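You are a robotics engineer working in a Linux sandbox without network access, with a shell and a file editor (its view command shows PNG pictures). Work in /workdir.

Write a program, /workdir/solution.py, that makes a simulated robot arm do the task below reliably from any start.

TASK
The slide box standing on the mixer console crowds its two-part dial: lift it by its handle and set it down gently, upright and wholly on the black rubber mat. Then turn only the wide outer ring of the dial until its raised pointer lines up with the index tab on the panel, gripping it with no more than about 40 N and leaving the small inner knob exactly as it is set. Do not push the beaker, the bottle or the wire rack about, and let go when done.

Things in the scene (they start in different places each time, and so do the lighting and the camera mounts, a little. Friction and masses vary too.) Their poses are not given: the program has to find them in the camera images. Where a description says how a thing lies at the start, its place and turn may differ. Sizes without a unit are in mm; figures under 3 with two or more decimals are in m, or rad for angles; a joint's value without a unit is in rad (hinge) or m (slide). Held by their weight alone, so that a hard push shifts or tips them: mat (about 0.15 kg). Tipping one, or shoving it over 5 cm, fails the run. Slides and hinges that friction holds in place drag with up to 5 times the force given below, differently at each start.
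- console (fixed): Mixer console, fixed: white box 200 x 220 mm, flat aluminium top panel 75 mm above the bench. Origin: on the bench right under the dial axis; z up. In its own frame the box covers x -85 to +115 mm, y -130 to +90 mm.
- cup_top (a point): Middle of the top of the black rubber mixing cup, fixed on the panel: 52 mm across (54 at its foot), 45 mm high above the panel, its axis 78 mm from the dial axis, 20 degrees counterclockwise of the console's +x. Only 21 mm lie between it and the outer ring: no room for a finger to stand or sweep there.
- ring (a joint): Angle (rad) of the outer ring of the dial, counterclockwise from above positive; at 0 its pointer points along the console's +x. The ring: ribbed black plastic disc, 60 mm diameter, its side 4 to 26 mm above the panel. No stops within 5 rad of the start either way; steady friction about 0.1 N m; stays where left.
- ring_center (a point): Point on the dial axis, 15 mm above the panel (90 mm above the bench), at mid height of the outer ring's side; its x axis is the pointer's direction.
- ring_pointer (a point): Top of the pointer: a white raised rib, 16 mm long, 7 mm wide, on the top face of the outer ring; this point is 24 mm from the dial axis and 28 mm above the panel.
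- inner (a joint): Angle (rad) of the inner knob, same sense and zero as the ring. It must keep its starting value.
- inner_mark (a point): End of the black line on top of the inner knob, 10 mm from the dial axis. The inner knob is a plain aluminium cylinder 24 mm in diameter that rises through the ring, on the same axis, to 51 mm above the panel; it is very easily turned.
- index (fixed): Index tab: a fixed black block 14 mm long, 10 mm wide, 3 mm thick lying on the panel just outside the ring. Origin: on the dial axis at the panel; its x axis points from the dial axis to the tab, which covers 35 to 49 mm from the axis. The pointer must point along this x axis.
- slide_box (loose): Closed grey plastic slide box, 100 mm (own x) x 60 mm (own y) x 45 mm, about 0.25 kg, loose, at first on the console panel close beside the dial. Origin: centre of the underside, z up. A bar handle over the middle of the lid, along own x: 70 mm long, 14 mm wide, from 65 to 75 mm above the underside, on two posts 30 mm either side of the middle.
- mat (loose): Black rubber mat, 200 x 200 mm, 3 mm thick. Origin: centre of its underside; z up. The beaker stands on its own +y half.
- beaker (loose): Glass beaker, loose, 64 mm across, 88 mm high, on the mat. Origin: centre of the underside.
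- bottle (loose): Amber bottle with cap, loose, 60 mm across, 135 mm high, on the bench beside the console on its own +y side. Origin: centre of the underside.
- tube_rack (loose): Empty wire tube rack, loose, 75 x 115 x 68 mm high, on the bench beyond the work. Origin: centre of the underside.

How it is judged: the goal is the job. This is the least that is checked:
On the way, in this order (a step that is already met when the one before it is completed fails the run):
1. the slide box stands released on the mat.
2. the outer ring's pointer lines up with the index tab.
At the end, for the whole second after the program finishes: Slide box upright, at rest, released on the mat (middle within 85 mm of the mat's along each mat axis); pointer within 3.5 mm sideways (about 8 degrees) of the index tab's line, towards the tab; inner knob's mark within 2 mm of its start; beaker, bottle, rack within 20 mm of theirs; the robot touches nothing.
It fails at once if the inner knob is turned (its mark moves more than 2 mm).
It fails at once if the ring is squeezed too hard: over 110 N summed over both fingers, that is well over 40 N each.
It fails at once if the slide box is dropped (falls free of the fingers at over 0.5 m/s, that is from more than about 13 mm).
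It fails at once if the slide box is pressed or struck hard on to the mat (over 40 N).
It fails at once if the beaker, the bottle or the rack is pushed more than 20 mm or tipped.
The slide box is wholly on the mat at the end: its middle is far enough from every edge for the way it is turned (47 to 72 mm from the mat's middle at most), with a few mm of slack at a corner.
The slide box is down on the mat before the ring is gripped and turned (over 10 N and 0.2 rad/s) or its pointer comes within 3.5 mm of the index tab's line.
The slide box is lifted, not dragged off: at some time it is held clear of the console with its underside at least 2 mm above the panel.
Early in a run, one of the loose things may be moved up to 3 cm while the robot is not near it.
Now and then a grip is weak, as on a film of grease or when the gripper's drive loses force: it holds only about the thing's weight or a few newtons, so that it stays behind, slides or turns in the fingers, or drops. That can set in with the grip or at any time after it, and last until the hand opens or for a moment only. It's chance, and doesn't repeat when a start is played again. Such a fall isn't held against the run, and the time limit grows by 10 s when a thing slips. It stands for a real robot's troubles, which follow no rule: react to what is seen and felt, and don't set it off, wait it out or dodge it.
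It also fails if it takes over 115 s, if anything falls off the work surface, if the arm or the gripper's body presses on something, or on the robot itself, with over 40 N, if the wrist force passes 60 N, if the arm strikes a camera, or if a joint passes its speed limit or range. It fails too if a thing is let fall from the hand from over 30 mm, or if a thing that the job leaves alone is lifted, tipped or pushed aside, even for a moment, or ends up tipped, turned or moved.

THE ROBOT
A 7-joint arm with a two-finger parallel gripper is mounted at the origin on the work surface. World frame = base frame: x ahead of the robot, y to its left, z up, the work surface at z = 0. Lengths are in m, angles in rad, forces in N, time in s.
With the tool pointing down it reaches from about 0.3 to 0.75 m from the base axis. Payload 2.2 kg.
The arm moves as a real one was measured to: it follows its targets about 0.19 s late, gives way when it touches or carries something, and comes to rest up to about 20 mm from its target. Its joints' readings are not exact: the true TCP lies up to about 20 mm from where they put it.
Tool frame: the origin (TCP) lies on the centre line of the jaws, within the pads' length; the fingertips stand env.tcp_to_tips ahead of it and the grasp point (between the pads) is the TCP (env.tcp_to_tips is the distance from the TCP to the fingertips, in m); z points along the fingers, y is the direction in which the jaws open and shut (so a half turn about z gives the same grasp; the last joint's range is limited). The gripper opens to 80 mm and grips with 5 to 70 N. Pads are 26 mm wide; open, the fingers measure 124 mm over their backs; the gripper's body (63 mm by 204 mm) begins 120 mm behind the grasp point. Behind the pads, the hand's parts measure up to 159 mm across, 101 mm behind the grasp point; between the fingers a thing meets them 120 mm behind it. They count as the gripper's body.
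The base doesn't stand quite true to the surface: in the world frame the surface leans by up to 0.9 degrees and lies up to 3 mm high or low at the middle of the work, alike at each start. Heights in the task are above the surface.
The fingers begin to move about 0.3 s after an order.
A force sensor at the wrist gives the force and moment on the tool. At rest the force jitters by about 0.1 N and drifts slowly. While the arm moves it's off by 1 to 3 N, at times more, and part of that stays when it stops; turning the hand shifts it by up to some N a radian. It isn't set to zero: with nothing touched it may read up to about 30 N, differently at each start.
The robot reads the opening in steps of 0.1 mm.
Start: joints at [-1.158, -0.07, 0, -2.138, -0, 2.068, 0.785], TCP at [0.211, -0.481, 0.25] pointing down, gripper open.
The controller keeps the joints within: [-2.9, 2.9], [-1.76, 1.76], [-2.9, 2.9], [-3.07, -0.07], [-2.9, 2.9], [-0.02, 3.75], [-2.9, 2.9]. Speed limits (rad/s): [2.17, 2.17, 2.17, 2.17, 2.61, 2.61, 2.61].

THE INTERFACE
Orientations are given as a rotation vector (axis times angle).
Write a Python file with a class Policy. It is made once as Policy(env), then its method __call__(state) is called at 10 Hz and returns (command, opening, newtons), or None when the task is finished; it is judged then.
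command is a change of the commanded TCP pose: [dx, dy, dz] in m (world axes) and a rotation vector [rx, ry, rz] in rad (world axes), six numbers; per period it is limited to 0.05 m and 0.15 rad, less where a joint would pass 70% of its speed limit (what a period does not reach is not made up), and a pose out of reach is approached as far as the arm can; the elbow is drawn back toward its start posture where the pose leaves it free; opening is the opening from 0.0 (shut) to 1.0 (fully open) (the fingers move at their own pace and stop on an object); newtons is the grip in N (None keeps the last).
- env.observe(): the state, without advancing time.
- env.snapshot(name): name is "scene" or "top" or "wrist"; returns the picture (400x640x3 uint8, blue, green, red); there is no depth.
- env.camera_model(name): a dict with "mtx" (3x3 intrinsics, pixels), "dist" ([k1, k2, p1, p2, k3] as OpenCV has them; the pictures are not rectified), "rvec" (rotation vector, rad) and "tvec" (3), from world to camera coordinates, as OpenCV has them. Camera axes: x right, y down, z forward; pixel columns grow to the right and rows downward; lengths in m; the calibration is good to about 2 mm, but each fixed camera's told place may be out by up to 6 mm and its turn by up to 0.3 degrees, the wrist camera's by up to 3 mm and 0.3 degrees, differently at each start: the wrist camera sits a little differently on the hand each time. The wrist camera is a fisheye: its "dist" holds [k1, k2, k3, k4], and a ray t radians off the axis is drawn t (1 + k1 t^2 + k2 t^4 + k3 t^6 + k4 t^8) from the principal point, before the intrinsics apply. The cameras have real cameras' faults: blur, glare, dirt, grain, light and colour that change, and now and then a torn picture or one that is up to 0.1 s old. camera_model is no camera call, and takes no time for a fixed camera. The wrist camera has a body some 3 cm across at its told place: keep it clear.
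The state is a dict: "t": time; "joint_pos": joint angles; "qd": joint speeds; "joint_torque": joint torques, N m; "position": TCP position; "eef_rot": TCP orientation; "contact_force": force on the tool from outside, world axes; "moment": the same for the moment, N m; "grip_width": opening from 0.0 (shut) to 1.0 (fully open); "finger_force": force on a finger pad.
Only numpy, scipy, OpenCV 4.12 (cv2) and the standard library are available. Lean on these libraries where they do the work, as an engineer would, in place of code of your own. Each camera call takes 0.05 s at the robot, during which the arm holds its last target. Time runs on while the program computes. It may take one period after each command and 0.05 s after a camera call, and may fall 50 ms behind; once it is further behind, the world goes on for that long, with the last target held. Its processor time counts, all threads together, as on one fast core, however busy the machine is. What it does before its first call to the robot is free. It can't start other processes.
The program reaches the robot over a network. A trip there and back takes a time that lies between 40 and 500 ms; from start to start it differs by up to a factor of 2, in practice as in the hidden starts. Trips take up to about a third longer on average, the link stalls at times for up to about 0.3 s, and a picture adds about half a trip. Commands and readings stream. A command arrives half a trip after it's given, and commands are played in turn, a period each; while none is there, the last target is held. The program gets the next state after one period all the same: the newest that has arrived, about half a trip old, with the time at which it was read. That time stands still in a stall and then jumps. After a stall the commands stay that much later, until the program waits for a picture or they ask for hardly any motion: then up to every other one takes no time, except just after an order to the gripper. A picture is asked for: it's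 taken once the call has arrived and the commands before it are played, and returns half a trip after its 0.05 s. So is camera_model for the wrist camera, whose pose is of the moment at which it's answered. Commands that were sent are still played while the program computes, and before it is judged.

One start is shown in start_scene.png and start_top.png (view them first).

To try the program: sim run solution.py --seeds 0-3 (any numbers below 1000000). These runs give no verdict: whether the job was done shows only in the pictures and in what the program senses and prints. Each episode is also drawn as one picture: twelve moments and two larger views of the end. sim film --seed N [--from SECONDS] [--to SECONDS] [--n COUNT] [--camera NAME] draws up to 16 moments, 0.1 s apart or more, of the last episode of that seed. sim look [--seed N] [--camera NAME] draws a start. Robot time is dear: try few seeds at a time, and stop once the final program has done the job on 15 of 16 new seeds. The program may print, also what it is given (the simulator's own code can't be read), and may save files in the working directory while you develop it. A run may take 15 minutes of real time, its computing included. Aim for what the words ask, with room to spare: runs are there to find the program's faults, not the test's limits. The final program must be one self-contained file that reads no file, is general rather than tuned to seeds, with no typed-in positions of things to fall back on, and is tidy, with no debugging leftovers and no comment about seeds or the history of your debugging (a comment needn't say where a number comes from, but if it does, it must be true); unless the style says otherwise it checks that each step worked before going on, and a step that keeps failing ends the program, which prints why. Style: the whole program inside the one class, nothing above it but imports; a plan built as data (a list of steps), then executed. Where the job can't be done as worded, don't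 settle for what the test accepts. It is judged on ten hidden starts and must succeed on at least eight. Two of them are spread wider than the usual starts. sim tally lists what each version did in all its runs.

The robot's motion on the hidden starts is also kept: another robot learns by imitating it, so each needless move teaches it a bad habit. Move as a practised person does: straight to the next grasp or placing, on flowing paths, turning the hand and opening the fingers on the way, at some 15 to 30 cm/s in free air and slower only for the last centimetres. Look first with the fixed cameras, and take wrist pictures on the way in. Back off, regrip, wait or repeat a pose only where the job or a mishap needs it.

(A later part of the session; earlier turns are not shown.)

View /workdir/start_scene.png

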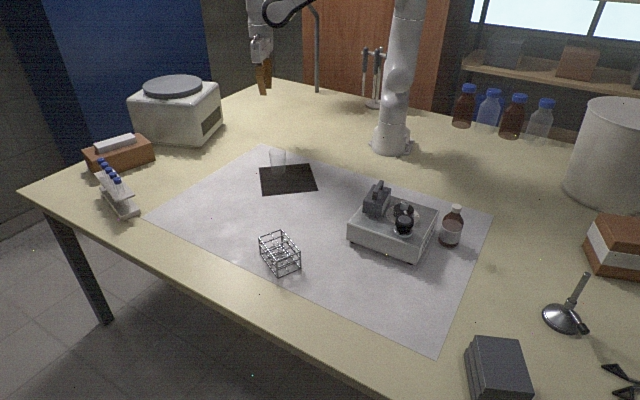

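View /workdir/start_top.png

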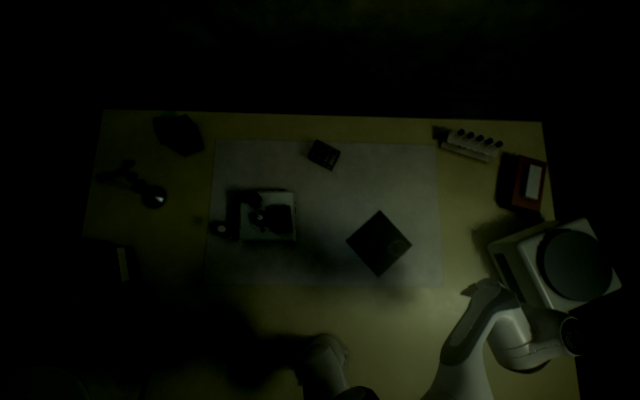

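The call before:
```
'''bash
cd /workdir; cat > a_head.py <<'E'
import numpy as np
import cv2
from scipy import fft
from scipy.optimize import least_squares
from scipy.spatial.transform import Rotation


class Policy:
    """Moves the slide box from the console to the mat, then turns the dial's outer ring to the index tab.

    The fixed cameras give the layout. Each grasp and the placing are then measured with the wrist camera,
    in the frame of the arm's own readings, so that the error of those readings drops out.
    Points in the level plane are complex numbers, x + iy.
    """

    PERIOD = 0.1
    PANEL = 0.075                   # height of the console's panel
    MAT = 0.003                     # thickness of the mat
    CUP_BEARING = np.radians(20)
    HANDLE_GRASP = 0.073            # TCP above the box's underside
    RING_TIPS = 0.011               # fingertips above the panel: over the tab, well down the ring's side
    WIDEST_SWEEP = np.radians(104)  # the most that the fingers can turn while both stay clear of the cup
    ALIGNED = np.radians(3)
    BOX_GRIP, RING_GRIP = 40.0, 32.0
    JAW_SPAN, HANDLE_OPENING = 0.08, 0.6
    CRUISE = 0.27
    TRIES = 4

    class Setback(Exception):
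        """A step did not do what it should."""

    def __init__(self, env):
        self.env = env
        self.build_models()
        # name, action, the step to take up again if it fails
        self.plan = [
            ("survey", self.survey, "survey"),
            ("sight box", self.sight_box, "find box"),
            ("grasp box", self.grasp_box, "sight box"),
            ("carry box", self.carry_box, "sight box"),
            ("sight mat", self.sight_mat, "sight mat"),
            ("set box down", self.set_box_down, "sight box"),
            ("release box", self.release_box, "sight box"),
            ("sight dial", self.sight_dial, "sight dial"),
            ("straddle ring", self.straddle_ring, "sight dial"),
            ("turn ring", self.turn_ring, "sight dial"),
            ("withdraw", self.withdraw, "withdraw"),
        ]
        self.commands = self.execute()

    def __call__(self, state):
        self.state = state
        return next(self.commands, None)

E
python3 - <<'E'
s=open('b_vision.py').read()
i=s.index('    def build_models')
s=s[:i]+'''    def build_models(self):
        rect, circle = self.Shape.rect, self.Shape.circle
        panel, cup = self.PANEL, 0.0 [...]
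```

```text
seed 0: ran (46.07 s, 1.13 s of it while the program computed)
  peaks (forces smoothed over 0.04 s; joint_speed as a share of its limit): {'wrist_N': 10.89, 'joint_speed': 0.43}
    30.4 s, turn ring: the pointer is hidden from here
    36.5 s, turn ring: the pointer is hidden from here
    Done after 43.8 s.
seed 0 drawn, picture: /workdir/pics/film_23_0.png
1 run
lag 0.3567 [('survey', 0.0), ('sight box', 0.0), ('grasp box', 4.7), ('carry box', 7.4), ('sight mat', 9.9), ('set box down', 10.3), ('release box', 12.7), ('sight dial', 13.8), ('straddle ring', 17.9), ('turn ring', 19.4), ('sight dial', 30.4), ('straddle ring', 32.4), ('turn ring', 34.0), ('sight dial', 36.5), ('straddle ring', 38.2), ('turn ring', 39.7), ('withdraw', 42.3)]
survey 0.0 qd 0.001 None
survey 0.0 qd 0.001 None
     mat_model [ 571.1 -218.0    0.0   -7.6    0.0    0.0] [0.98, 0.98]
     console_model [553.0 139.6   0.0 -25.4   0.0   0.0] [0.77, 0.65]
     box_model [491.4  71.6  75.0 -19.0   0.0   0.0] [0.7, 0.5]
sight box 4.7 qd 0.094 (np.float64(-175.2), np.True_)
     dial_model [563.4 128.1   8.8 -25.3  -0.6  -0.5] [0.89]
     box_model [509.3  61.8  84.1 -20.5   0.0   0.0] [0.81]
sight mat 10.3 qd 0.009 None
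     box_model [ 636.3 -208.0  117.8  -96.8   -1.1   -0.3] [0.72]
     mat_model [ 580.0 -234.3    3.1   -8.0   -0.4   -0.0] [0.98]
release box 13.76 qd 0.008 None
     box_model [ 626.8 -210.5    6.9  -97.7    0.0    0.0] [0.82]
sight dial 17.93 qd 0.061 (np.float64(-173.3), np.True_)
     dial_model [562.0 127.3   6.9 -25.9  -0.1   0.0] [0.87]
turn ring 23.61 qd 0.003 (np.float64(-85.3), np.True_)
     dial_model [560.0 131.7   9.6 -24.7  -0.8   0.4] [0.84]
turn ring 30.44 qd 0.001 (np.float64(-4.3), np.False_)
     dial_model [560.0 130.8   9.0 -25.0  -1.2   0.4] [0.85]
sight dial 32.38 qd 0.006 (np.float64(-3.8), np.True_)
     dial_model [561.7 129.1   7.4 -25.4  -1.2   0.3] [0.87]
turn ring 36.48 qd 0.002 (np.float64(-3.5), np.False_)
     dial_model [560.1 131.1   8.9 -25.0  -1.0   0.3] [0.85]
sight dial 38.24 qd 0.001 (np.float64(-3.2), np.True_)
     dial_model [561.6 129.8   7.3 -25.4  -0.9   0.3] [0.87]
turn ring 42.34 qd 0.001 (np.float64(-2.6), np.True_)
     dial_model [560.1 131.5   8.8 -24.8  -0.8   0.3] [0.84]
sight box 4.01 [494.9  71.0 225.0 -18.3] [-26.7 -29.4   0.7  -1.9   0.1  -0.3] [0.0 0.0 0.0] [0.0 0.0 0.0] 0.02 48.0 0
sight box 4.11 [494.9  71.0 225.0 -18.3] [-18.4 -13.9   0.1  -0.6   0.2  -0.2] [0.0 0.0 0.0] [0.0 0.0 0.0] 0.01 48.0 0
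sight box 4.21 [494.9  71.0 225.0 -18.3] [-12.6  -4.1  -1.0   0.3   0.3  -0.1] [0.0 0.0 0.0] [0.0 0.0 0.0] 0.01 48.0 0
grasp box 4.70 [488.5  70.4 222.7 -17.5] [-0.5  0.2  0.0  0.1  0.0  0.0] [6.8 0.5 2.3] [0.0 0.0 0.0] 0.00 48.0 0
grasp box 4.96 [491.4  69.2 222.7 -17.9] [-3.3  2.0  0.2  0.5  0.1 -0.0] [6.8 0.3 2.3] [ 0.1  0.2 -0.0] -0.00 48.0 0
grasp box 5.08 [496.9  66.9 222.7 -18.7] [-8.9  4.3  0.2  1.3  0.3  0.0] [6.8 0.2 2.2] [ 0.1  0.1 -0.2] 0.01 48.0 0
grasp box 5.17 [503.1  64.3 222.7 -19.6] [-15.1   6.9   0.2   2.2   0.4   0.0] [7.1 0.0 2.2] [-0.0 -0.1 -0.2] 0.01 48.0 0
grasp box 5.28 [507.6  62.5 222.3 -20.2] [-19.5   8.5   0.6   2.8   0.5   0.1] [ 7.4 -0.2  2.2] [ 0.1 -0.0 -0.2] 0.01 48.0 0
grasp box 5.38 [509.2  61.8 220.0 -20.5] [-20.7   8.6   3.0   2.9   0.5   0.1] [ 7.9 -0.5  2.1] [-0.2  0.5 -0.1] 0.01 48.0 0
grasp box 5.46 [509.3  61.8 214.7 -20.5] [-19.5   7.8   8.6   2.6   0.4   0.0] [ 8.4 -0.9  2.0] [-0.6  0.1  0.1] 0.00 48.0 0
grasp box 5.58 [509.3  61.8 206.1 -20.5] [-15.4   5.4  17.8   1.9   0.2  -0.1] [ 9.3 -1.4  1.8] [-0.6  0.4  0.6] 0.01 48.0 0
grasp box 5.67 [509.3  61.8 195.0 -20.5] [-10.5   3.1  29.1   1.2   0.0  -0.2] [10.4 -1.7  1.5] [0.8 0.4 0.8] 0.00 48.0 0
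grasp box 5.78 [509.3  61.8 183.2 -20.5] [-4.9  0.6 40.4  0.5 -0.1 -0.2] [10.9 -1.6  1.1] [ 0.5 -0.6  0.5] 0.01 48.0 0
grasp box 5.87 [509.3  61.8 172.4 -20.5] [-2.0 -0.9 49.1  0.1 -0.1 -0.1] [10.9 -1.3  0.7] [ 0.7 -0.6  0.4] 0.01 48.0 0
grasp box 5.98 [509.3  61.8 164.2 -20.5] [ 0.1 -1.7 52.2 -0.2 -0.0  0.1] [10.7 -1.0  0.3] [0.8 0.4 0.9] 0.01 48.0 0
grasp box 6.07 [509.3  61.8 159.3 -20.5] [ 1.9 -1.7 51.9 -0.4 -0.0  0.2] [10.3 -0.8 -0.1] [-0.0  0.9  0.8] 0.01 48.0 0
grasp box 6.17 [509.3  61.8 157.3 -20.5] [ 5.0 -1.3 44.7 -0.5 -0.0  0.2] [ 9.4 -0.7 -0.6] [-0.4 -0.1  1.9] -0.00 48.0 0
grasp box 6.28 [509.3  61.8 157.1 -20.5] [ 7.2 -1.0 32.8 -0.6  0.1  0.3] [ 8.2 -0.6 -1.5] [-1.0 -0.1  0.7] 0.00 48.0 0
grasp box 6.38 [509.3  61.8 157.1 -20.5] [ 8.0 -0.7 21.6 -0.6  0.1  0.4] [ 7.1 -0.5 -2.5] [ 0.7 -0.1 -0.5] 0.01 48.0 0
grasp box 6.47 [509.3  61.8 157.1 -20.5] [ 8.0 -0.4 11.6 -0.6  0.2  0.6] [ 6.1 -0.5 -3.4] [-0.5 -0.4 -0.5] 0.01 48.0 0
grasp box 6.58 [509.3  61.8 157.1 -20.5] [ 7.6  0.0  3.2 -0.5  0.2  0.7] [ 5.2 -0.5 -3.5] [-0.5 -0.2 -0.6] -0.01 48.0 0
grasp box 6.67 [509.3  61.8 157.1 -20.5] [ 7.1  0.4 -0.7 -0.5  0.2  0.7] [ 4.4 -0.6 -3.1] [ 0.5  0.1 -0.2] -0.00 48.0 0
grasp box 6.78 [509.3  61.8 157.1 -20.5] [ 6.6  0.8 -2.2 -0.4  0.2  0.7] [ 3.5 -0.7 -2.6] [ 0.1  0.1 -0.1] -0.00 48.0 0
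grasp box 6.88 [509.3  61.8 157.1 -20.5] [ 6.3  1.2 -3.1 -0.4  0.2  0.6] [ 3.5 -0.7 -2.6] [0.4 0.2 0.4] 0.01 48.0 0
grasp box 6.98 [509.3  61.8 157.1 -20.5] [ 5.9  1.5 -4.3 -0.3  0.2  0.5] [ 3.5 -0.7 -2.6] [0.3 0.3 0.3] 0.01 44.6 0
grasp box 7.08 [509.3  61.8 157.1 -20.5] [ 5.5  1.6 -5.3 -0.3  0.2  0.5] [ 3.5 -0.7 -2.6] [0.1 0.2 0.1] 0.00 36.5 0
grasp box 7.17 [509.3  61.8 157.1 -20.5] [ 5.2  1.7 -6.0 -0.3  0.2  0.5] [ 3.5 -0.7 -2.6] [0.2 0.6 0.5] 0.01 27.4 0
grasp box 7.28 [509.3  61.8 157.1 -20.5] [ 5.0  1.6 -6.5 -0.2  0.1  0.4] [ 3.5 -0.7 -2.6] [-0.5 -0.8  0.6] 0.04 16.7 1
carry box 7.38 [509.3  61.8 157.9 -20.5] [ 5.0  1.4 -7.5 -0.2  0.1  0.4] [ 3.5 -0.7 -2.6] [0.2 0.1 0.7] 0.00 11.4 40
carry box 7.47 [509.3  61.8 163.0 -20.5] [  5.0   1.4 -12.6  -0.2   0.1   0.4] [ 3.5 -0.7 -2.6] [-0.0  0.2  0.8] -0.00 11.4 40
carry box 7.58 [509.3  61.8 173.0 -20.5] [  5.0   1.4 -22.5  -0.2   0.1   0.4] [ 3.5 -0.7 -2.6] [0.0 0.2 0.8] -0.00 11.4 40
carry box 7.67 [509.3  61.8 184.2 -20.5] [  5.0   1.4 -33.8  -0.2   0.1   0.4] [ 3.5 -0.7 -2.6] [-0.0  0.2  0.8] -0.00 11.4 40
carry box 7.76 [509.6  61.0 192.2 -20.7] [  4.6   2.2 -41.7  -0.0   0.0   0.4] [ 3.5 -0.7 -2.6] [0.2 0.4 0.5] -0.01 11.4 40
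carry box 7.88 [511.6  56.6 195.0 -21.9] [  2.6   6.6 -44.5   1.2   0.0   0.4] [ 3.5 -0.7 -2.6] [ 0.5  0.5 -1.7] 0.00 11.4 40
carry box 7.97 [516.3  46.4 195.1 -24.7] [ -1.9  16.8 -44.0   4.1   0.0   0.3] [ 3.5 -0.7 -2.6] [-0.1  0.2 -3.1] 0.01 11.4 40
carry box 8.07 [523.9  29.9 195.1 -29.3] [ -8.4  33.2 -40.8   8.6  -0.0  -0.0] [ 3.5 -0.7 -2.6] [ 0.0  1.2 -3.3] 0.03 11.4 40
carry box 8.18 [533.6   8.8 195.1 -35.1] [-17.5  53.7 -32.4  14.4  -0.1  -0.5] [ 3.5 -0.7 -2.6] [-0.0  1.1 -2.9] 0.01 11.4 40
carry box 8.28 [544.1 -13.9 195.1 -41.4] [-27.9  75.2 -24.2  20.6  -0.2  -0.7] [ 3.5 -0.7 -2.6] [ 0.4  0.7 -2.3] 0.02 11.4 40
carry box 8.37 [554.6 -36.6 195.1 -47.7] [-37.6  94.8 -17.4  26.1  -0.3  -1.0] [ 3.5 -0.7 -2.6] [-0.8 -0.2 -2.0] 0.03 11.4 40
carry box 8.47 [565.1 -59.4 195.1 -54.0] [-45.2 109.2 -13.1  29.8  -0.3  -1.2] [ 3.5 -0.7 -2.6] [-1.0  1.0 -1.8] 0.03 11.4 40
carry box 8.56 [575.6 -82.2 195.1 -60.3] [-52.8 121.4 -11.1  33.0  -0.3  -1.4] [ 3.5 -0.7 -2.6] [-0.2  0.1 -2.7] 0.04 11.4 40
carry box 8.67 [ 586.0 -104.9  195.1  -66.6] [-57.0 125.1  -8.8  33.9  -0.2  -1.5] [ 3.5 -0.7 -2.6] [ 0.3 -0.3 -3.8] 0.04 11.4 40
carry box 8.78 [ 596.5 -127.7  195.1  -72.9] [-58.3 124.0  -7.5  33.8  -0.3  -1.7] [ 3.5 -0.7 -2.6] [ 3.6  0.7 -2.4] 0.06 11.4 40
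carry box 8.88 [ 607.0 -150.4  195.1  -79.2] [-58.1 120.7  -7.3  33.5  -0.4  -1.7] [ 3.5 -0.7 -2.6] [ 0.1  0.5 -3.2] 0.07 11.4 40
carry box 8.97 [ 617.0 -172.2  195.1  -85.3] [-59.7 122.4  -7.6  34.3  -0.5  -1.7] [ 3.5 -0.7 -2.6] [-0.4 -1.8 -0.3] 0.07 11.4 40
carry box 9.07 [ 625.3 -190.1  195.1  -90.2] [-56.9 114.6  -8.2  32.5  -0.7  -1.6] [ 3.5 -0.7 -2.6] [ 0.4 -0.5 -1.5] 0.08 11.4 40
carry box 9.18 [ 630.7 -201.9  195.1  -93.5] [-51.5 101.1  -8.6  29.0  -1.1  -1.5] [ 3.5 -0.7 -2.6] [ 1.4 -0.1 -2.6] 0.07 11.4 40
carry box 9.28 [ 633.4 -207.7  195.1  -95.1] [-44.3  83.3  -8.6  24.4  -1.5  -1.4] [ 3.5 -0.7 -2.6] [ 1.7  0.0 -2.8] 0.08 11.4 40
carry box 9.38 [ 634.0 -209.1  195.1  -95.5] [-36.0  63.5  -8.5  19.1  -1.7  -1.2] [ 3.5 -0.7 -2.6] [ 1.0  0.2 -1.8] 0.09 11.4 40
carry box 9.45 [ 634.0 -209.1  195.1  -95.5] [-28.8  47.0  -8.5  14.6  -1.8  -1.2] [ 3.5 -0.7 -2.6] [ 1.8  0.4 -0.8] 0.10 11.4 40
carry box 9.57 [ 634.0 -209.1  195.1  -95.5] [-18.6  24.0  -8.9   8.5  -1.9  -1.0] [ 3.5 -0.7 -2.6] [ 2.8 -1.2 -2.3] 0.09 11.4 40
carry box 9.68 [ 634.0 -209.1  195.1  -95.5] [-11.0   8.1 -10.0   4.4  -1.9  -0.9] [ 3.5 -0.7 -2.6] [ 3.1 -1.6 -1.1] 0.09 11.4 40
carry box 9.78 [ 634.0 -209.1  195.1  -95.5] [ -5.7  -0.5 -11.5   2.2  -2.0  -0.8] [ 3.5 -0.7 -2.6] [ 1.9 -0.4 -2.5] 0.10 11.4 40
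set box d 10.30 [ 633.0 -212.3  183.2  -95.3] [ 0.6  0.5  0.4  0.3 -0.2 -0.1] [3.9 2.0 8.9] [0.0 0.0 0.0] 0.11 11.4 40
set box d 10.46 [ 630.2 -214.3  180.4  -96.5] [ 3.5  2.9  3.2  1.5 -1.0 -0.3] [3.9 2.0 8.9] [-0.0  0.2 -0.1] 0.10 11.4 40
set box d 10.55 [ 627.5 -216.3  173.5  -97.7] [ 6.2  4.8 10.1  2.8 -1.8 -0.6] [3.9 1.9 8.9] [ 0.0  0.2 -0.1] 0.10 11.4 40
set box d 10.65 [ 626.9 -216.7  162.2  -98.0] [ 6.7  5.1 21.4  3.0 -2.0 -0.6] [3.9 1.9 8.9] [ 0.0  0.1 -0.0] 0.10 11.4 40
set box d 10.75 [ 626.9 -216.7  147.6  -98.0] [ 6.5  5.0 35.9  2.9 -1.9 -0.6] [3.7 1.7 8.7] [-0.0 -0.0  0.2] 0.11 11.4 40
set box d 10.85 [ 626.9 -216.7  131.6  -98.0] [ 5.3  4.6 51.3  2.4 -1.7 -0.4] [3.3 1.2 8.4] [-0.2 -0.1 -0.4] 0.09 11.4 40
set box d 10.95 [ 626.9 -216.7  115.7  -98.0] [ 3.2  3.1 65.3  1.5 -1.2 -0.2] [2.8 0.8 8.2] [ 0.8 -0.1  0.3] 0.10 11.4 40
set box d 11.04 [ 626.9 -216.7  101.2  -98.0] [ 1.2  0.6 75.6  0.8 -0.7 -0.0] [2.8 0.9 7.9] [ 0.6 -0.6  1.0] 0.09 11.4 40
set box d 11.15 [ 626.9 -216.7   90.1  -98.0] [-1.8 -1.6 77.8  0.3 -0.2  0.6] [3.3 1.3 7.6] [-1.0 -0.1  0.2] 0.09 11.4 40
set box d 11.25 [ 626.9 -216.7   83.4  -98.0] [-3.3 -2.0 72.5  0.0  0.1  1.2] [3.9 1.6 7.2] [0.0 0.6 1.2] 0.10 11.4 40
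set box d 11.35 [ 626.9 -216.7   80.7  -98.0] [-2.9 -1.9 59.9 -0.1  0.3  1.4] [4.3 1.8 6.8] [-0.6 -0.5  1.0] 0.08 11.4 40
set box d 11.45 [ 626.9 -216.7   80.3  -98.0] [-2.7 -1.7 43.0 -0.2  0.5  1.6] [4.5 2.0 6.2] [ 0.1 -0.9 -1.8] 0.09 11.4 40
set box d 11.55 [ 626.9 -216.7   78.5  -98.0] [-2.7 -1.6 28.1 -0.3  0.5  1.6] [4.5 2.0 6.2] [-0.4 -0.3 -0.8] 0.08 11.4 40
set box d 11.64 [ 626.9 -216.7   76.7  -98.0] [-2.5 -1.5 17.2 -0.3  0.5  1.6] [4.5 2.0 6.2] [ 0.2 -0.9  1.0] 0.08 11.4 40
set box d 11.75 [ 626.9 -216.7   74.9  -98.0] [-1.8 -1.3  8.9 -0.3  0.5  1.5] [4.5 2.0 6.2] [ 0.3 -1.0 -0.7] 0.08 11.4 40
set box d 11.85 [ 626.9 -216.7   73.1  -98.0] [-1.0 -0.9  6.4 -0.3  0.5  1.3] [4.5 2.0 6.2] [-0.3 -0.3 -0.4] 0.08 11.4 40
set box d 11.93 [ 626.9 -216.7   71.3  -98.0] [-0.3 -0.6  7.3 -0.3  0.5  1.1] [4.5 2.0 6.2] [ 0.5 -0.2 -0.2] 0.08 11.4 40
set box d 12.05 [ 626.9 -216.7   69.5  -98.0] [ 0.5 -0.4  8.9 -0.3  0.5  0.9] [4.5 2.0 6.2] [ 0.1  0.2 -0.3] 0.08 11.4 40
set box d 12.15 [ 626.9 -216.7   68.7  -98.0] [ 0.6 -0.2  9.2 -0.4  0.6  0.8] [4.5 2.0 6.2] [ 0.4 -0.0 -0.1] 0.09 11.4 40
set box d 12.25 [ 626.9 -216.7   67.9  -98.0] [ 0.3  0.0  9.1 -0.4  0.7  0.8] [4.5 2.0 6.2] [-0.5  0.0  1.5] 0.09 11.4 40
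set box d 12.35 [ 626.9 -216.7   67.1  -98.0] [ 0.2 -0.3  9.6 -0.4  0.7  0.7] [4.5 2.0 6.2] [-0.9  0.3  3.1] 0.11 11.4 40
set box d 12.45 [ 626.9 -216.7   66.3  -98.0] [ 0.2 -0.3 10.4 -0.5  0.8  0.7] [4.5 2.0 6.2] [-1.5  0.1  4.0] 0.13 11.4 40
set box d 12.55 [ 626.9 -216.7   65.5  -98.0] [ 0.2 -0.3 11.2 -0.5  0.8  0.7] [4.5 2.0 6.2] [-1.6  0.2  4.6] 0.15 11.4 40
release b 12.65 [ 626.9 -216.7   65.5  -98.0] [ 0.2 -0.3 11.1 -0.5  0.9  0.7] [4.5 2.0 6.2] [-1.8  0.2  5.2] 0.15 11.4 40
release b 12.75 [ 626.9 -216.7   65.5  -98.0] [ 0.2 -0.3 11.1 -0.5  0.9  0.7] [4.5 2.0 6.2] [-2.2  0.1  5.9] 0.16 11.4 40
release b 12.85 [ 626.9 -216.7   65.5  -98.0] [ 0.1 -0.3 11.1 -0.6  1.0  0.7] [4.5 2.0 6.2] [-2.3  0.2  6.2] 0.17 11.4 40
release b 12.95 [ 626.9 -216.7   65.5  -98.0] [ 0.1 -0.3 11.0 -0.6  1.0  0.6] [4.5 2.0 6.2] [-2.5  0.1  6.8] 0.19 11.4 40
release b 13.04 [ 626.9 -216.7   65.5  -98.0] [ 0.1 -0.3 11.0 -0.6  1.1  0.6] [4.5 2.0 6.2] [-2.5  0.1  7.3] 0.18 11.4 40
release b 13.15 [ 626.9 -216.7   65.5  -98.0] [ 0.1 -0.2 11.0 -0.6  1.1  0.6] [4.5 2.0 6.2] [-2.6  0.0  7.6] 0.20 11.4 40
release b 13.25 [ 626.9 -216.7   65.5  -98.0] [ 0.1 -0.2 10.8 -0.6  1.2  0.6] [4.5 2.0 6.2] [-1.1  0.0  3.3] 0.10 14.3 0
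sight dia 13.76 [ 627.7 -215.8   74.8  -98.7] [ 0.0  0.0 -0.5  0.0  0.0  0.0] [ 3.8  1.1 -2.6] [0.0 0.0 0.0] 0.12 47.9 3
sight dia 13.84 [ 627.7 -215.8   78.4  -98.7] [-0.0 -0.0 -4.1 -0.0  0.1  0.0] [ 3.8  1.1 -2.6] [-0.1 -0.0 -0.0] 0.13 48.0 3
sight dia 13.95 [ 627.7 -215.8   87.0  -98.7] [  0.0  -0.0 -12.7  -0.0   0.2   0.0] [ 3.8  1.1 -2.6] [-0.2  0.1  0.0] 0.13 48.0 3
sight dia 14.05 [ 627.7 -215.8  101.1  -98.7] [  0.0  -0.0 -26.8  -0.0   0.3   0.1] [ 3.8  1.1 -2.6] [-0.2  0.1 -0.0] 0.13 48.0 3
sight dia 14.14 [ 627.7 -215.8  119.4  -98.7] [  0.0   0.0 -45.0  -0.0   0.5   0.1] [ 3.8  1.1 -2.6] [ 0.1 -0.0 -0.4] 0.13 48.0 3
sight dia 14.24 [ 627.7 -215.8  139.3  -98.7] [  0.1   0.0 -64.8  -0.0   0.7   0.2] [ 3.8  1.1 -2.6] [ 0.4 -0.2 -1.9] 0.12 48.0 2
sight dia 14.35 [ 627.7 -215.8  158.7  -98.7] [  0.4   0.3 -83.6  -0.1   1.0   0.2] [ 3.8  1.1 -2.6] [ 2.0 -0.3 -5.5] 0.09 52.0 0
sight dia 14.45 [ 627.6 -215.2  175.1  -98.5] [  1.8   0.4 -97.5  -0.3   1.1   0.0] [ 3.8  1.1 -2.6] [ 2.4  0.1 -7.6] 0.09 61.2 0
sight dia 14.55 [ 626.9 -212.0  186.3  -97.2] [   5.8   -2.9 -100.8   -1.6    1.0   -0.6] [ 3.8  1.1 -2.6] [ 3.4 -0.1 -7.8] 0.08 71.0 0
sight dia 14.64 [ 625.6 -204.7  192.1  -94.3] [  9.7 -10.6 -93.2  -4.5   0.9  -1.0] [ 3.8  1.1 -2.6] [ 2.7 -0.6 -7.5] 0.09 78.3 0
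sight dia 14.74 [ 623.4 -193.0  193.7  -89.6] [ 13.3 -22.5 -74.9  -9.1   0.7  -1.3] [ 3.8  1.1 -2.6] [ 2.2 -0.9 -6.9] 0.09 79.8 0
sight dia 14.85 [ 620.6 -178.2  193.8  -83.8] [ 16.6 -37.3 -51.2 -14.9   0.5  -1.6] [ 3.8  1.1 -2.6] [ 1.6  0.1 -7.2] 0.09 80.0 0
sight dia 14.95 [ 617.6 -162.4  193.8  -77.5] [ 19.2 -52.2 -31.6 -20.9   0.4  -1.8] [ 3.8  1.1 -2.6] [ 2.0 -1.2 -5.8] 0.11 80.0 0
sight dia 15.04 [ 614.6 -146.6  193.8  -71.2] [ 21.5 -65.4 -18.6 -26.7   0.2  -1.9] [ 3.8  1.1 -2.6] [ 1.3 -1.0 -5.4] 0.10 80.0 0
sight dia 15.16 [ 611.6 -130.7  193.8  -64.9] [ 25.0 -73.4  -9.2 -30.7   0.0  -1.9] [ 3.8  1.1 -2.6] [ 1.2  0.3 -5.6] 0.08 80.0 0
sight dia 15.24 [ 608.6 -114.8  193.8  -58.6] [ 29.0 -80.5  -6.9 -33.8   0.1  -1.9] [ 3.8  1.1 -2.6] [ 3.5  0.3 -6.4] 0.09 80.0 0
sight dia 15.34 [605.6 -99.0 193.8 -52.3] [ 30.5 -82.5  -7.9 -35.0   0.3  -1.6] [ 3.8  1.1 -2.6] [ 1.6 -1.0 -7.3] 0.09 80.0 0
sight dia 15.44 [602.6 -83.1 193.8 -46.0] [ 30.3 -82.8  -9.5 -35.7   0.5  -1.1] [ 3.8  1.1 -2.6] [ 3.6 -0.6 -5.5] 0.10 80.0 0
sight dia 15.55 [599.6 -67.3 193.8 -39.7] [ 29.0 -81.2 -10.1 -35.5   0.8  -0.6] [ 3.8  1.1 -2.6] [ 1.9 -1.8 -7.0] 0.09 80.0 0
sight dia 15.65 [596.6 -51.4 193.8 -33.4] [ 28.1 -80.5  -9.6 -35.6   0.9  -0.3] [ 3.8  1.1 -2.6] [ 3.6 -2.4 -6.9] 0.09 80.0 0
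< truncated lines 139-257 >
...6.8 32
turn ring 28.42 [560.8 133.2 114.6 -44.5] [ 3.3 -1.8  1.4 35.7 -0.3 -0.2] [ 3.0 -1.5  3.0] [-2.6 -1.1  0.6] 0.48 56.8 32
turn ring 28.71 [560.8 133.2 114.6 -44.5] [ 3.2 -2.4  1.4 17.2 -0.5 -0.1] [ 3.0 -1.5  3.0] [-1.9 -0.2  0.2] 0.50 56.8 32
turn ring 28.81 [560.8 133.2 114.6 -44.5] [ 3.1 -2.6  1.4 11.8 -0.5 -0.1] [ 3.0 -1.5  3.0] [-2.1 -1.6  0.1] 0.51 56.8 32
turn ring 28.92 [560.8 133.2 114.6 -44.5] [ 3.1 -2.7  1.5  7.9 -0.6 -0.1] [ 3.0 -1.5  3.0] [-2.2 -0.9 -0.2] 0.51 56.8 32
turn ring 29.01 [560.8 133.2 114.6 -44.5] [ 3.0 -2.8  1.5  5.6 -0.6 -0.1] [ 3.0 -1.5  3.0] [-1.8 -0.8  0.4] 0.50 56.8 32
turn ring 29.11 [560.8 133.2 114.6 -44.5] [ 3.0 -2.8  1.4  4.0 -0.6 -0.1] [ 3.0 -1.5  3.0] [-2.1 -0.6  0.6] 0.50 56.8 32
turn ring 29.22 [560.8 133.2 114.6 -44.5] [ 3.0 -2.8  1.4  3.0 -0.6 -0.1] [ 3.0 -1.5  3.0] [-2.3 -1.6  0.5] 0.51 56.8 32
turn ring 29.32 [560.8 133.2 114.6 -44.5] [ 3.0 -2.9  1.4  2.5 -0.6 -0.1] [ 3.0 -1.5  3.0] [-2.6 -1.3  0.9] 0.53 56.8 32
turn ring 29.40 [560.8 133.2 114.6 -44.5] [ 3.0 -2.9  1.4  1.7 -0.6 -0.1] [ 3.0 -1.5  3.0] [-2.9 -1.5  0.8] 0.51 56.8 32
turn ring 29.52 [560.8 133.2 114.6 -44.5] [ 2.9 -2.9  1.4  1.0 -0.6 -0.1] [ 3.0 -1.5  3.0] [-2.7 -1.1  0.5] 0.52 56.8 32
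turn ring 29.60 [560.8 133.2 114.6 -44.5] [ 2.9 -2.9  1.4  0.8 -0.6 -0.1] [ 3.0 -1.5  3.0] [-1.9 -2.0 -2.1] 0.36 56.9 25
sight dia 30.44 [562.5 129.8 115.6 -45.1] [ 0.0  0.0 -0.6  0.0 -0.0  0.0] [1.3 1.9 2.5] [0.0 0.0 0.0] 0.05 80.0 0
sight dia 30.68 [562.5 129.8 119.6 -45.1] [-0.0  0.0 -4.5 -0.0 -0.0  0.0] [1.3 1.9 2.5] [-0.1 -0.1 -0.0] 0.05 80.0 0
sight dia 30.76 [562.5 129.8 128.7 -45.1] [  0.0  -0.0 -13.7  -0.0  -0.1   0.0] [1.3 1.9 2.5] [-0.0  0.0  0.0] 0.05 80.0 0
sight dia 30.87 [562.5 129.8 142.8 -45.1] [ -0.0  -0.0 -27.8  -0.0  -0.2   0.1] [1.3 1.9 2.5] [-0.0  0.0  0.1] 0.04 80.0 0
sight dia 30.97 [562.5 129.8 159.3 -45.1] [ -0.0  -0.0 -44.3  -0.0  -0.4   0.1] [1.3 1.9 2.5] [-0.0 -0.0  0.0] 0.04 80.0 0
sight dia 31.07 [562.5 129.8 174.8 -45.1] [ -0.0  -0.0 -59.5  -0.0  -0.5   0.2] [1.3 1.9 2.5] [-0.3 -0.2 -0.1] 0.05 80.0 0
sight dia 31.17 [562.0 130.8 186.2 -45.0] [  1.0  -0.8 -69.4  -0.0  -0.6   0.3] [1.3 1.9 2.5] [-0.4 -0.1 -0.7] 0.04 80.0 0
sight dia 31.27 [561.0 132.5 192.2 -45.0] [  3.6  -2.0 -70.6  -0.1  -0.7   0.4] [1.3 1.9 2.5] [-0.2  1.0 -1.9] 0.05 80.0 0
sight dia 31.38 [560.7 133.0 193.9 -45.0] [  5.6  -1.8 -62.5  -0.1  -0.7   0.6] [1.3 1.9 2.5] [-0.4 -0.3 -1.6] 0.04 80.0 0
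sight dia 31.47 [560.7 133.0 194.0 -45.0] [  6.9  -1.2 -49.0  -0.1  -0.6   0.5] [1.3 1.9 2.5] [-1.3  0.4  0.5] 0.05 80.0 0
sight dia 31.56 [560.7 133.0 194.0 -45.0] [  7.7  -0.9 -33.4  -0.2  -0.4   0.4] [1.3 1.9 2.5] [ 0.2 -0.6 -0.0] 0.03 80.0 0
sight dia 31.68 [560.7 133.0 194.0 -45.0] [  7.4  -0.1 -16.0  -0.1  -0.2   0.2] [1.3 1.9 2.5] [0.7 0.3 0.9] 0.05 80.0 0
sight dia 31.77 [560.7 133.0 194.0 -45.0] [ 6.4  0.9 -7.3 -0.1 -0.1  0.1] [1.3 1.9 2.5] [0.1 1.0 0.9] 0.06 80.0 0
straddle  32.38 [564.9 134.6 190.5 -44.5] [ 0.4  0.5  0.2 -0.4 -0.0  0.0] [-3.3 -0.2  5.7] [0.0 0.0 0.0] 0.05 80.0 0
straddle  32.58 [563.4 132.6 188.9 -42.8] [ 1.9  2.5  1.8 -2.2  0.0  0.1] [-3.3 -0.2  5.7] [0.0 0.0 0.0] 0.03 80.0 0
straddle  32.67 [562.3 131.3 185.1 -41.6] [ 3.0  3.8  5.7 -3.4  0.0  0.2] [-3.3 -0.2  5.7] [ 0.1 -0.0 -0.1] 0.04 80.0 0
straddle  32.77 [562.3 131.3 178.7 -41.6] [ 3.0  3.9 12.0 -3.4  0.0  0.2] [-3.4 -0.3  5.7] [0.1 0.0 0.1] 0.04 80.0 0
straddle  32.88 [562.3 131.3 170.5 -41.6] [ 3.0  3.9 20.3 -3.4  0.0  0.2] [-3.6 -0.6  5.5] [ 0.1 -0.1 -0.1] 0.05 80.0 0
straddle  32.98 [562.3 131.3 161.5 -41.6] [ 3.0  4.0 29.2 -3.4  0.0  0.2] [-4.0 -1.1  5.1] [ 0.0 -0.0 -0.0] 0.05 80.0 0
straddle  33.07 [562.3 131.3 152.5 -41.6] [ 2.7  4.1 38.0 -3.2  0.0  0.2] [-4.4 -1.7  4.7] [0.2 0.1 0.4] 0.04 80.0 0
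straddle  33.17 [562.3 131.3 143.5 -41.6] [ 1.0  3.4 45.1 -2.7 -0.0  0.5] [-4.4 -2.1  4.2] [1.1 0.6 0.6] 0.06 80.0 0
straddle  33.27 [562.3 131.3 134.5 -41.6] [-2.6  1.9 50.0 -2.5 -0.1  1.0] [-3.7 -2.3  3.7] [1.4 0.7 1.0] 0.04 80.0 0
straddle  33.37 [562.3 131.3 126.0 -41.6] [-4.8  1.0 53.0 -2.3 -0.2  1.2] [-2.9 -2.3  3.1] [-0.2 -1.0  1.1] 0.05 80.0 0
straddle  33.48 [562.3 131.3 119.2 -41.6] [-6.1  0.3 50.7 -1.9 -0.2  1.3] [-2.0 -2.3  2.5] [-0.1  0.7  0.7] 0.04 80.0 0
straddle  33.58 [562.3 131.3 114.8 -41.6] [-6.7 -0.4 45.1 -1.5 -0.2  1.3] [-1.1 -2.2  1.9] [0.5 0.1 0.2] 0.04 80.0 0
straddle  33.67 [562.3 131.3 112.8 -41.6] [-6.8 -0.9 36.8 -1.2 -0.3  1.2] [-0.2 -2.0  1.3] [ 0.4 -0.2  1.1] 0.04 80.0 0
straddle  33.77 [562.3 131.3 112.4 -41.6] [-6.3 -1.2 27.3 -0.9 -0.3  1.1] [ 0.6 -1.8  0.6] [ 1.1 -0.7  0.0] 0.04 80.0 0
straddle  33.88 [562.3 131.3 112.3 -41.6] [-5.7 -1.3 18.1 -0.6 -0.3  0.9] [ 1.3 -1.6 -0.3] [ 0.7 -0.9  0.6] 0.03 80.0 0
turn ring 33.98 [562.3 131.3 112.3 -41.6] [-4.9 -1.4 10.3 -0.4 -0.3  0.8] [ 1.8 -1.5 -1.2] [-0.4 -0.4  0.3] 0.05 80.0 0
turn ring 34.08 [562.3 131.3 112.3 -41.6] [-4.0 -1.3  4.3 -0.2 -0.3  0.6] [ 2.3 -1.3 -1.5] [-0.2 -0.4  0.6] 0.04 80.0 0
turn ring 34.17 [562.3 131.3 112.3 -41.6] [-3.2 -1.2  1.5 -0.1 -0.2  0.5] [ 2.6 -1.1 -1.5] [-0.5 -0.4 -0.4] 0.05 80.0 0
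turn ring 34.27 [562.3 131.3 112.3 -41.6] [-2.2 -1.0  0.0  0.0 -0.2  0.4] [ 2.8 -1.0 -1.3] [-0.1 -0.4 -0.2] 0.05 80.0 0
turn ring 34.38 [562.3 131.3 112.3 -41.6] [-1.3 -0.8 -0.4  0.1 -0.2  0.2] [ 2.9 -0.9 -1.2] [-0.1 -0.1  0.3] 0.05 80.0 0
turn ring 34.48 [562.3 131.3 112.3 -41.6] [-0.6 -0.6 -0.5  0.1 -0.1  0.1] [ 2.9 -0.9 -1.2] [ 0.0 -0.0 -0.0] 0.05 80.0 0
turn ring 34.58 [562.3 131.3 112.3 -41.6] [-0.2 -0.4 -0.6  0.2 -0.1  0.0] [ 2.9 -0.9 -1.2] [-0.3 -0.2  0.1] 0.04 76.0 0
turn ring 34.67 [562.3 131.3 112.3 -41.6] [ 0.1 -0.3 -0.7  0.2 -0.1 -0.0] [ 2.9 -0.9 -1.2] [-0.1  0.1  0.2] 0.04 66.8 0
turn ring 34.77 [562.3 131.3 112.3 -42.0] [ 0.3 -0.2 -0.7  0.6 -0.1 -0.1] [ 2.9 -0.9 -1.2] [-0.6 -0.3  1.1] 0.04 57.1 23
turn ring 34.87 [562.3 131.3 112.3 -43.8] [ 0.3 -0.3 -0.7  2.4 -0.0 -0.1] [ 2.9 -0.9 -1.2] [-0.9 -0.0  1.4] 0.05 56.9 32
turn ring 34.98 [562.3 131.3 112.3 -45.1] [ 0.3 -0.3 -0.7  3.7 -0.0 -0.1] [ 2.9 -0.9 -1.2] [-0.9 -0.3  1.3] 0.07 56.9 32
turn ring 35.08 [562.3 131.3 112.3 -45.2] [ 0.2 -0.3 -0.7  3.8 -0.0 -0.0] [ 2.9 -0.9 -1.2] [-0.9 -0.4  1.4] 0.05 56.9 32
turn ring 35.17 [562.3 131.3 112.3 -45.2] [ 0.3 -0.3 -0.7  3.8 -0.0 -0.0] [ 2.9 -0.9 -1.2] [-0.9 -0.2  1.3] 0.06 56.9 32
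turn ring 35.27 [562.3 131.3 112.3 -45.2] [ 0.3 -0.3 -0.7  3.8 -0.0 -0.1] [ 2.9 -0.9 -1.2] [-1.1  0.4  1.3] 0.06 56.9 32
turn ring 35.38 [562.3 131.3 112.3 -45.2] [ 0.3 -0.3 -0.7  3.7 -0.0 -0.0] [ 2.9 -0.9 -1.2] [-0.9  0.6  1.3] 0.27 56.9 32
turn ring 35.46 [562.3 131.3 112.3 -45.2] [ 0.3 -0.3 -0.7  3.6 -0.0 -0.0] [ 2.9 -0.9 -1.2] [-1.2  0.4  1.4] 0.49 56.9 32
turn ring 35.58 [562.3 131.3 112.3 -45.2] [ 0.3 -0.3 -0.7  3.5 -0.0 -0.0] [ 2.9 -0.9 -1.2] [-1.1  0.3  1.4] 0.51 56.9 32
turn ring 35.67 [562.3 131.3 112.3 -45.2] [ 0.3 -0.3 -0.7  3.4 -0.0 -0.0] [ 2.9 -0.9 -1.2] [-1.0  0.3  1.4] 0.51 56.9 32
turn ring 35.77 [562.3 131.3 112.3 -45.2] [ 0.3 -0.3 -0.7  3.3 -0.0 -0.0] [ 2.9 -0.9 -1.2] [-1.0  0.5  1.3] 0.50 56.9 32
turn ring 35.88 [562.3 131.3 112.3 -45.2] [ 0.3 -0.3 -0.7  3.2 -0.0 -0.0] [ 2.9 -0.9 -1.2] [-1.3  0.3  1.3] 0.51 56.9 32
turn ring 35.97 [562.3 131.3 112.3 -45.2] [ 0.3 -0.4 -0.7  3.0 -0.0 -0.0] [ 2.9 -0.9 -1.2] [-0.5  0.4  0.4] 0.10 59.2 1
sight dia 36.48 [563.1 129.1 112.3 -43.2] [ 0.0  0.0 -0.6  0.0 -0.0 -0.0] [ 2.1  1.2 -0.6] [0.0 0.0 0.0] 0.06 80.0 0
sight dia 36.65 [563.1 129.1 116.2 -43.2] [ 0.0  0.0 -4.5 -0.0 -0.0 -0.0] [ 2.1  1.2 -0.6] [-0.1  0.0 -0.1] 0.04 80.0 0
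sight dia 36.74 [563.1 129.1 125.2 -43.2] [ -0.0  -0.0 -13.5  -0.0  -0.0  -0.0] [ 2.1  1.2 -0.6] [-0.1  0.1 -0.0] 0.05 80.0 0
sight dia 36.85 [563.1 129.1 139.3 -43.2] [  0.0  -0.0 -27.6  -0.0  -0.0  -0.0] [ 2.1  1.2 -0.6] [-0.1  0.1  0.1] 0.04 80.0 0
sight dia 36.95 [563.1 129.1 156.1 -43.2] [  0.0  -0.0 -44.4  -0.0  -0.0  -0.0] [ 2.1  1.2 -0.6] [0.1 0.1 0.1] 0.05 80.0 0
sight dia 37.06 [563.1 129.1 172.2 -43.2] [  0.0  -0.0 -60.5  -0.0  -0.0  -0.1] [ 2.1  1.2 -0.6] [0.0 0.1 0.0] 0.05 80.0 0
sight dia 37.15 [562.5 130.0 184.5 -43.2] [  0.7  -1.0 -72.7  -0.0  -0.0  -0.1] [ 2.1  1.2 -0.6] [-0.3  0.0 -0.3] 0.05 80.0 0
sight dia 37.26 [561.1 132.2 191.5 -43.2] [  3.8  -2.7 -76.3  -0.0   0.1  -0.4] [ 2.1  1.2 -0.6] [-0.6 -0.4 -0.3] 0.05 80.0 0
sight dia 37.34 [560.6 133.0 193.8 -43.2] [  6.6  -2.8 -71.3  -0.0   0.2  -0.8] [ 2.1  1.2 -0.6] [0.4 0.7 0.1] 0.05 80.0 0
sight dia 37.45 [560.6 133.0 193.9 -43.2] [  8.2  -2.1 -55.8  -0.0   0.3  -1.0] [ 2.1  1.2 -0.6] [-0.1 -0.7 -1.5] 0.05 80.0 0
sight dia 37.55 [560.6 133.0 193.9 -43.2] [  9.0  -1.5 -38.2  -0.0   0.4  -1.2] [ 2.1  1.2 -0.6] [-0.1 -1.8 -1.6] 0.06 80.0 0
sight dia 37.65 [560.6 133.0 193.9 -43.2] [  8.7  -0.6 -22.1  -0.0   0.5  -1.4] [ 2.1  1.2 -0.6] [-0.9 -1.1  0.8] 0.06 80.0 0
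sight dia 37.75 [560.6 133.0 193.9 -43.2] [  7.5   0.9 -11.3  -0.0   0.6  -1.5] [ 2.1  1.2 -0.6] [-0.2 -0.3  1.0] 0.05 80.0 0
straddle  38.24 [565.2 134.8 187.6 -43.1] [ 0.5  0.6  0.2 -0.2  0.1 -0.2] [-3.1 -1.2  5.5] [0.0 0.0 0.0] 0.05 80.0 0
straddle  38.41 [563.2 132.8 186.0 -42.5] [ 2.5  2.6  1.8 -0.7  0.5 -1.0] [-3.1 -1.2  5.5] [ 0.1 -0.0 -0.0] 0.06 80.0 0
straddle  38.52 [562.1 131.6 182.1 -42.2] [ 3.7  3.8  5.7 -1.0  0.7 -1.4] [-3.1 -1.2  5.5] [0.1 0.0 0.1] 0.04 80.0 0
straddle  38.61 [562.0 131.6 175.8 -42.2] [ 3.7  3.8 12.0 -1.0  0.7 -1.4] [-3.1 -1.2  5.5] [-0.0  0.1 -0.1] 0.06 80.0 0
straddle  38.72 [562.0 131.6 167.5 -42.2] [ 3.3  3.7 20.1 -1.0  0.7 -1.3] [-3.3 -1.5  5.3] [ 0.2  0.2 -0.1] 0.05 80.0 0
straddle  38.80 [562.0 131.6 158.6 -42.2] [ 2.0  3.4 28.7 -1.0  0.6 -1.1] [-3.5 -1.9  5.1] [0.8 0.2 0.2] 0.05 80.0 0
straddle  38.92 [562.0 131.6 149.6 -42.2] [-0.8  2.7 36.7 -1.0  0.5 -0.5] [-3.2 -2.3  4.7] [0.0 0.0 0.4] 0.04 80.0 0
straddle  39.02 [562.0 131.6 140.6 -42.2] [-1.9  2.3 44.6 -1.0  0.4 -0.3] [-2.9 -2.6  4.2] [0.4 0.3 0.5] 0.05 80.0 0
straddle  39.12 [562.0 131.6 131.6 -42.2] [-2.7  1.9 50.0 -1.1  0.3  0.1] [-2.4 -2.8  3.7] [-0.2  0.4  0.1] 0.06 80.0 0
straddle  39.20 [562.0 131.6 123.5 -42.2] [-4.0  1.4 53.0 -1.1  0.2  0.6] [-1.8 -2.9  3.0] [-1.0  0.7 -0.3] 0.05 80.0 0
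straddle  39.32 [562.0 131.6 117.5 -42.2] [-6.1  0.4 49.6 -1.1 -0.1  1.3] [-0.9 -2.9  2.4] [-0.4  0.1 -0.2] 0.04 80.0 0
straddle  39.42 [562.0 131.6 113.9 -42.2] [-6.3 -0.3 43.0 -1.0 -0.2  1.6] [ 0.0 -2.8  1.8] [-0.9 -0.4  0.7] 0.03 80.0 0
straddle  39.52 [562.0 131.6 112.5 -42.2] [-6.0 -0.6 35.1 -1.0 -0.3  1.7] [ 0.8 -2.7  1.2] [-0.9  0.1 -0.1] 0.05 80.0 0
straddle  39.62 [562.0 131.6 112.3 -42.2] [-5.5 -0.9 24.6 -1.0 -0.4  1.7] [ 1.4 -2.5  0.2] [1.6 0.9 0.3] 0.03 80.0 0
turn ring 39.72 [562.0 131.6 112.3 -42.2] [-4.8 -1.1 16.2 -0.9 -0.5  1.6] [ 2.0 -2.4 -0.8] [ 1.1 -0.5 -0.2] 0.04 80.0 0
turn ring 39.82 [562.0 131.6 112.3 -42.2] [-4.0 -1.2  8.8 -0.9 -0.5  1.4] [ 2.5 -2.2 -1.6] [-1.6 -0.8 -0.5] 0.05 80.0 0
turn ring 39.91 [562.0 131.6 112.3 -42.2] [-3.1 -1.2  4.0 -0.9 -0.5  1.3] [ 2.8 -2.1 -1.9] [ 0.6 -0.0  0.3] 0.04 80.0 0
turn ring 40.02 [562.0 131.6 112.3 -42.2] [-2.1 -1.0  0.9 -0.8 -0.5  1.0] [ 3.0 -1.9 -1.7] [-0.1  0.3 -0.3] 0.05 80.0 0
turn ring 40.12 [562.0 131.6 112.3 -42.2] [-1.2 -0.8 -0.2 -0.8 -0.5  0.8] [ 3.1 -1.8 -1.6] [-0.3  0.0 -0.1] 0.05 80.0 0
turn ring 40.23 [562.0 131.6 112.3 -42.2] [-0.4 -0.5 -0.6 -0.8 -0.4  0.5] [ 3.1 -1.8 -1.6] [-0.3  0.2  0.3] 0.05 80.0 0
turn ring 40.32 [562.0 131.6 112.3 -42.2] [ 0.1 -0.3 -1.0 -0.8 -0.4  0.4] [ 3.1 -1.8 -1.6] [-0.1  0.3  0.1] 0.04 77.2 0
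turn ring 40.42 [562.0 131.6 112.3 -42.2] [ 0.5 -0.2 -1.4 -0.8 -0.3  0.2] [ 3.1 -1.8 -1.6] [-0.1  0.1  0.2] 0.04 68.4 0
turn ring 40.52 [562.0 131.6 112.3 -42.2] [ 0.7 -0.1 -1.7 -0.7 -0.3  0.1] [ 3.1 -1.8 -1.6] [-3.0 -2.8  2.3] 0.09 58.7 3
turn ring 40.62 [562.0 131.6 112.3 -42.6] [ 0.5 -0.4 -1.8 -0.2 -0.3  0.1] [ 3.1 -1.8 -1.6] [-2.8  0.0  3.6] -0.00 56.9 32
turn ring 40.72 [562.0 131.6 112.3 -44.4] [ 0.5 -0.4 -1.8  1.6 -0.3  0.1] [ 3.1 -1.8 -1.6] [-2.7 -0.4  4.2] -0.01 56.9 32
turn ring 40.81 [562.0 131.6 112.3 -45.9] [ 0.5 -0.4 -1.8  3.0 -0.3  0.1] [ 3.1 -1.8 -1.6] [-2.7 -0.4  4.0] -0.01 56.9 32
turn ring 40.92 [562.0 131.6 112.3 -46.0] [ 0.5 -0.4 -1.8  3.2 -0.3  0.1] [ 3.1 -1.8 -1.6] [-2.8 -0.3  4.0] -0.01 56.9 32
turn ring 41.02 [562.0 131.6 112.3 -46.0] [ 0.5 -0.4 -1.8  3.2 -0.3  0.1] [ 3.1 -1.8 -1.6] [-2.7 -0.3  4.1] -0.02 56.9 32
turn ring 41.12 [562.0 131.6 112.3 -46.0] [ 0.5 -0.4 -1.8  3.2 -0.3  0.1] [ 3.1 -1.8 -1.6] [-2.9  0.2  4.0] 0.00 56.9 32
turn ring 41.22 [562.0 131.6 112.3 -46.0] [ 0.5 -0.4 -1.8  3.1 -0.3  0.1] [ 3.1 -1.8 -1.6] [-3.0  0.3  4.0] 0.12 56.9 32
turn ring 41.32 [562.0 131.6 112.3 -46.0] [ 0.5 -0.5 -1.8  3.0 -0.3  0.1] [ 3.1 -1.8 -1.6] [-2.9  0.4  4.0] 0.34 56.9 32
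turn ring 41.42 [562.0 131.6 112.3 -46.0] [ 0.5 -0.5 -1.8  3.0 -0.3  0.1] [ 3.1 -1.8 -1.6] [-2.9  0.3  4.0] 0.37 56.9 32
turn ring 41.52 [562.0 131.6 112.3 -46.0] [ 0.5 -0.4 -1.8  2.9 -0.3  0.1] [ 3.1 -1.8 -1.6] [-2.9  0.3  4.0] 0.43 56.9 32
turn ring 41.62 [562.0 131.6 112.3 -46.0] [ 0.5 -0.5 -1.8  2.9 -0.3  0.1] [ 3.1 -1.8 -1.6] [-2.9  0.3  4.0] 0.45 56.9 32
turn ring 41.72 [562.0 131.6 112.3 -46.0] [ 0.5 -0.5 -1.8  2.9 -0.3  0.1] [ 3.1 -1.8 -1.6] [-2.8  0.4  4.0] 0.45 56.9 32
turn ring 41.80 [562.0 131.6 112.3 -46.0] [ 0.5 -0.5 -1.8  2.8 -0.3  0.1] [ 3.1 -1.8 -1.6] [-1.6  0.7  2.6] 0.13 58.7 3
withdraw 42.34 [563.5 129.9 111.1 -44.1] [ 0.0  0.0 -0.5  0.0 -0.0 -0.0] [ 1.6 -0.1  0.2] [0.0 0.0 0.0] 0.05 80.0 0
withdraw 42.54 [563.5 129.9 114.4 -44.1] [-0.0 -0.0 -3.8 -0.0 -0.0 -0.0] [ 1.6 -0.1  0.2] [-0.0  0.1  0.0] 0.04 80.0 0
withdraw 42.62 [563.5 129.9 122.3 -44.1] [ -0.0   0.0 -11.7  -0.0  -0.0  -0.0] [ 1.6 -0.1  0.2] [-0.0 -0.0 -0.0] 0.05 80.0 0
withdraw 42.73 [563.5 129.9 134.9 -44.1] [ -0.0   0.0 -24.3  -0.0  -0.1  -0.0] [ 1.6 -0.1  0.2] [-0.1  0.1  0.0] 0.05 80.0 0
withdraw 42.83 [563.5 129.9 150.5 -44.1] [ -0.0  -0.0 -40.0  -0.0  -0.1  -0.0] [ 1.6 -0.1  0.2] [0.1 0.1 0.0] 0.05 80.0 0
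withdraw 42.94 [563.5 129.9 166.5 -44.1] [ -0.0   0.0 -55.9  -0.0  -0.2  -0.0] [ 1.6 -0.1  0.2] [-0.0  0.1 -0.0] 0.04 80.0 0
withdraw 43.04 [563.5 129.9 179.9 -44.1] [  0.1   0.0 -69.2  -0.0  -0.2  -0.0] [ 1.6 -0.1  0.2] [ 0.0  0.3 -0.3] 0.06 80.0 0
withdraw 43.14 [563.5 129.9 188.8 -44.1] [  1.2   0.3 -75.3  -0.0  -0.2  -0.3] [ 1.6 -0.1  0.2] [-0.4  0.4 -1.4] 0.05 80.0 0
withdraw 43.23 [563.5 129.9 192.9 -44.1] [  3.5   0.9 -72.2  -0.0  -0.1  -0.8] [ 1.6 -0.1  0.2] [ 0.0 -0.1 -0.1] 0.06 80.0 0
withdraw 43.33 [563.5 129.9 193.8 -44.1] [  4.9   1.3 -59.8  -0.0   0.0  -1.0] [ 1.6 -0.1  0.2] [-0.1 -0.1  0.7] 0.06 80.0 0
withdraw 43.43 [563.5 129.9 193.8 -44.1] [  5.8   1.4 -43.0  -0.1   0.1  -1.2] [ 1.6 -0.1  0.2] [ 0.2 -1.2 -0.2] 0.06 80.0 0
withdraw 43.52 [563.5 129.9 193.8 -44.1] [  6.1   1.4 -27.8  -0.1   0.2  -1.4] [ 1.6 -0.1  0.2] [0.7 0.2 0.7] 0.05 80.0 0
withdraw 43.65 [563.5 129.9 193.8 -44.1] [  5.7   1.3 -12.6  -0.1   0.3  -1.6] [ 1.6 -0.1  0.2] [ 0.6 -0.3  0.8] 0.06 80.0 0
withdraw 43.75 [563.5 129.9 193.8 -44.1] [ 5.1  1.1 -6.8 -0.1  0.3 -1.6] [ 1.6 -0.1  0.2] [-0.3  0.0  1.1] 0.05 80.0 0
withdraw 43.83 [563.5 129.9 193.8 -44.1] [ 4.8  1.0 -5.7 -0.1  0.3 -1.6] [ 1.6 -0.1  0.2] [0.1 0.1 0.5] 0.06 80.0 0
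```

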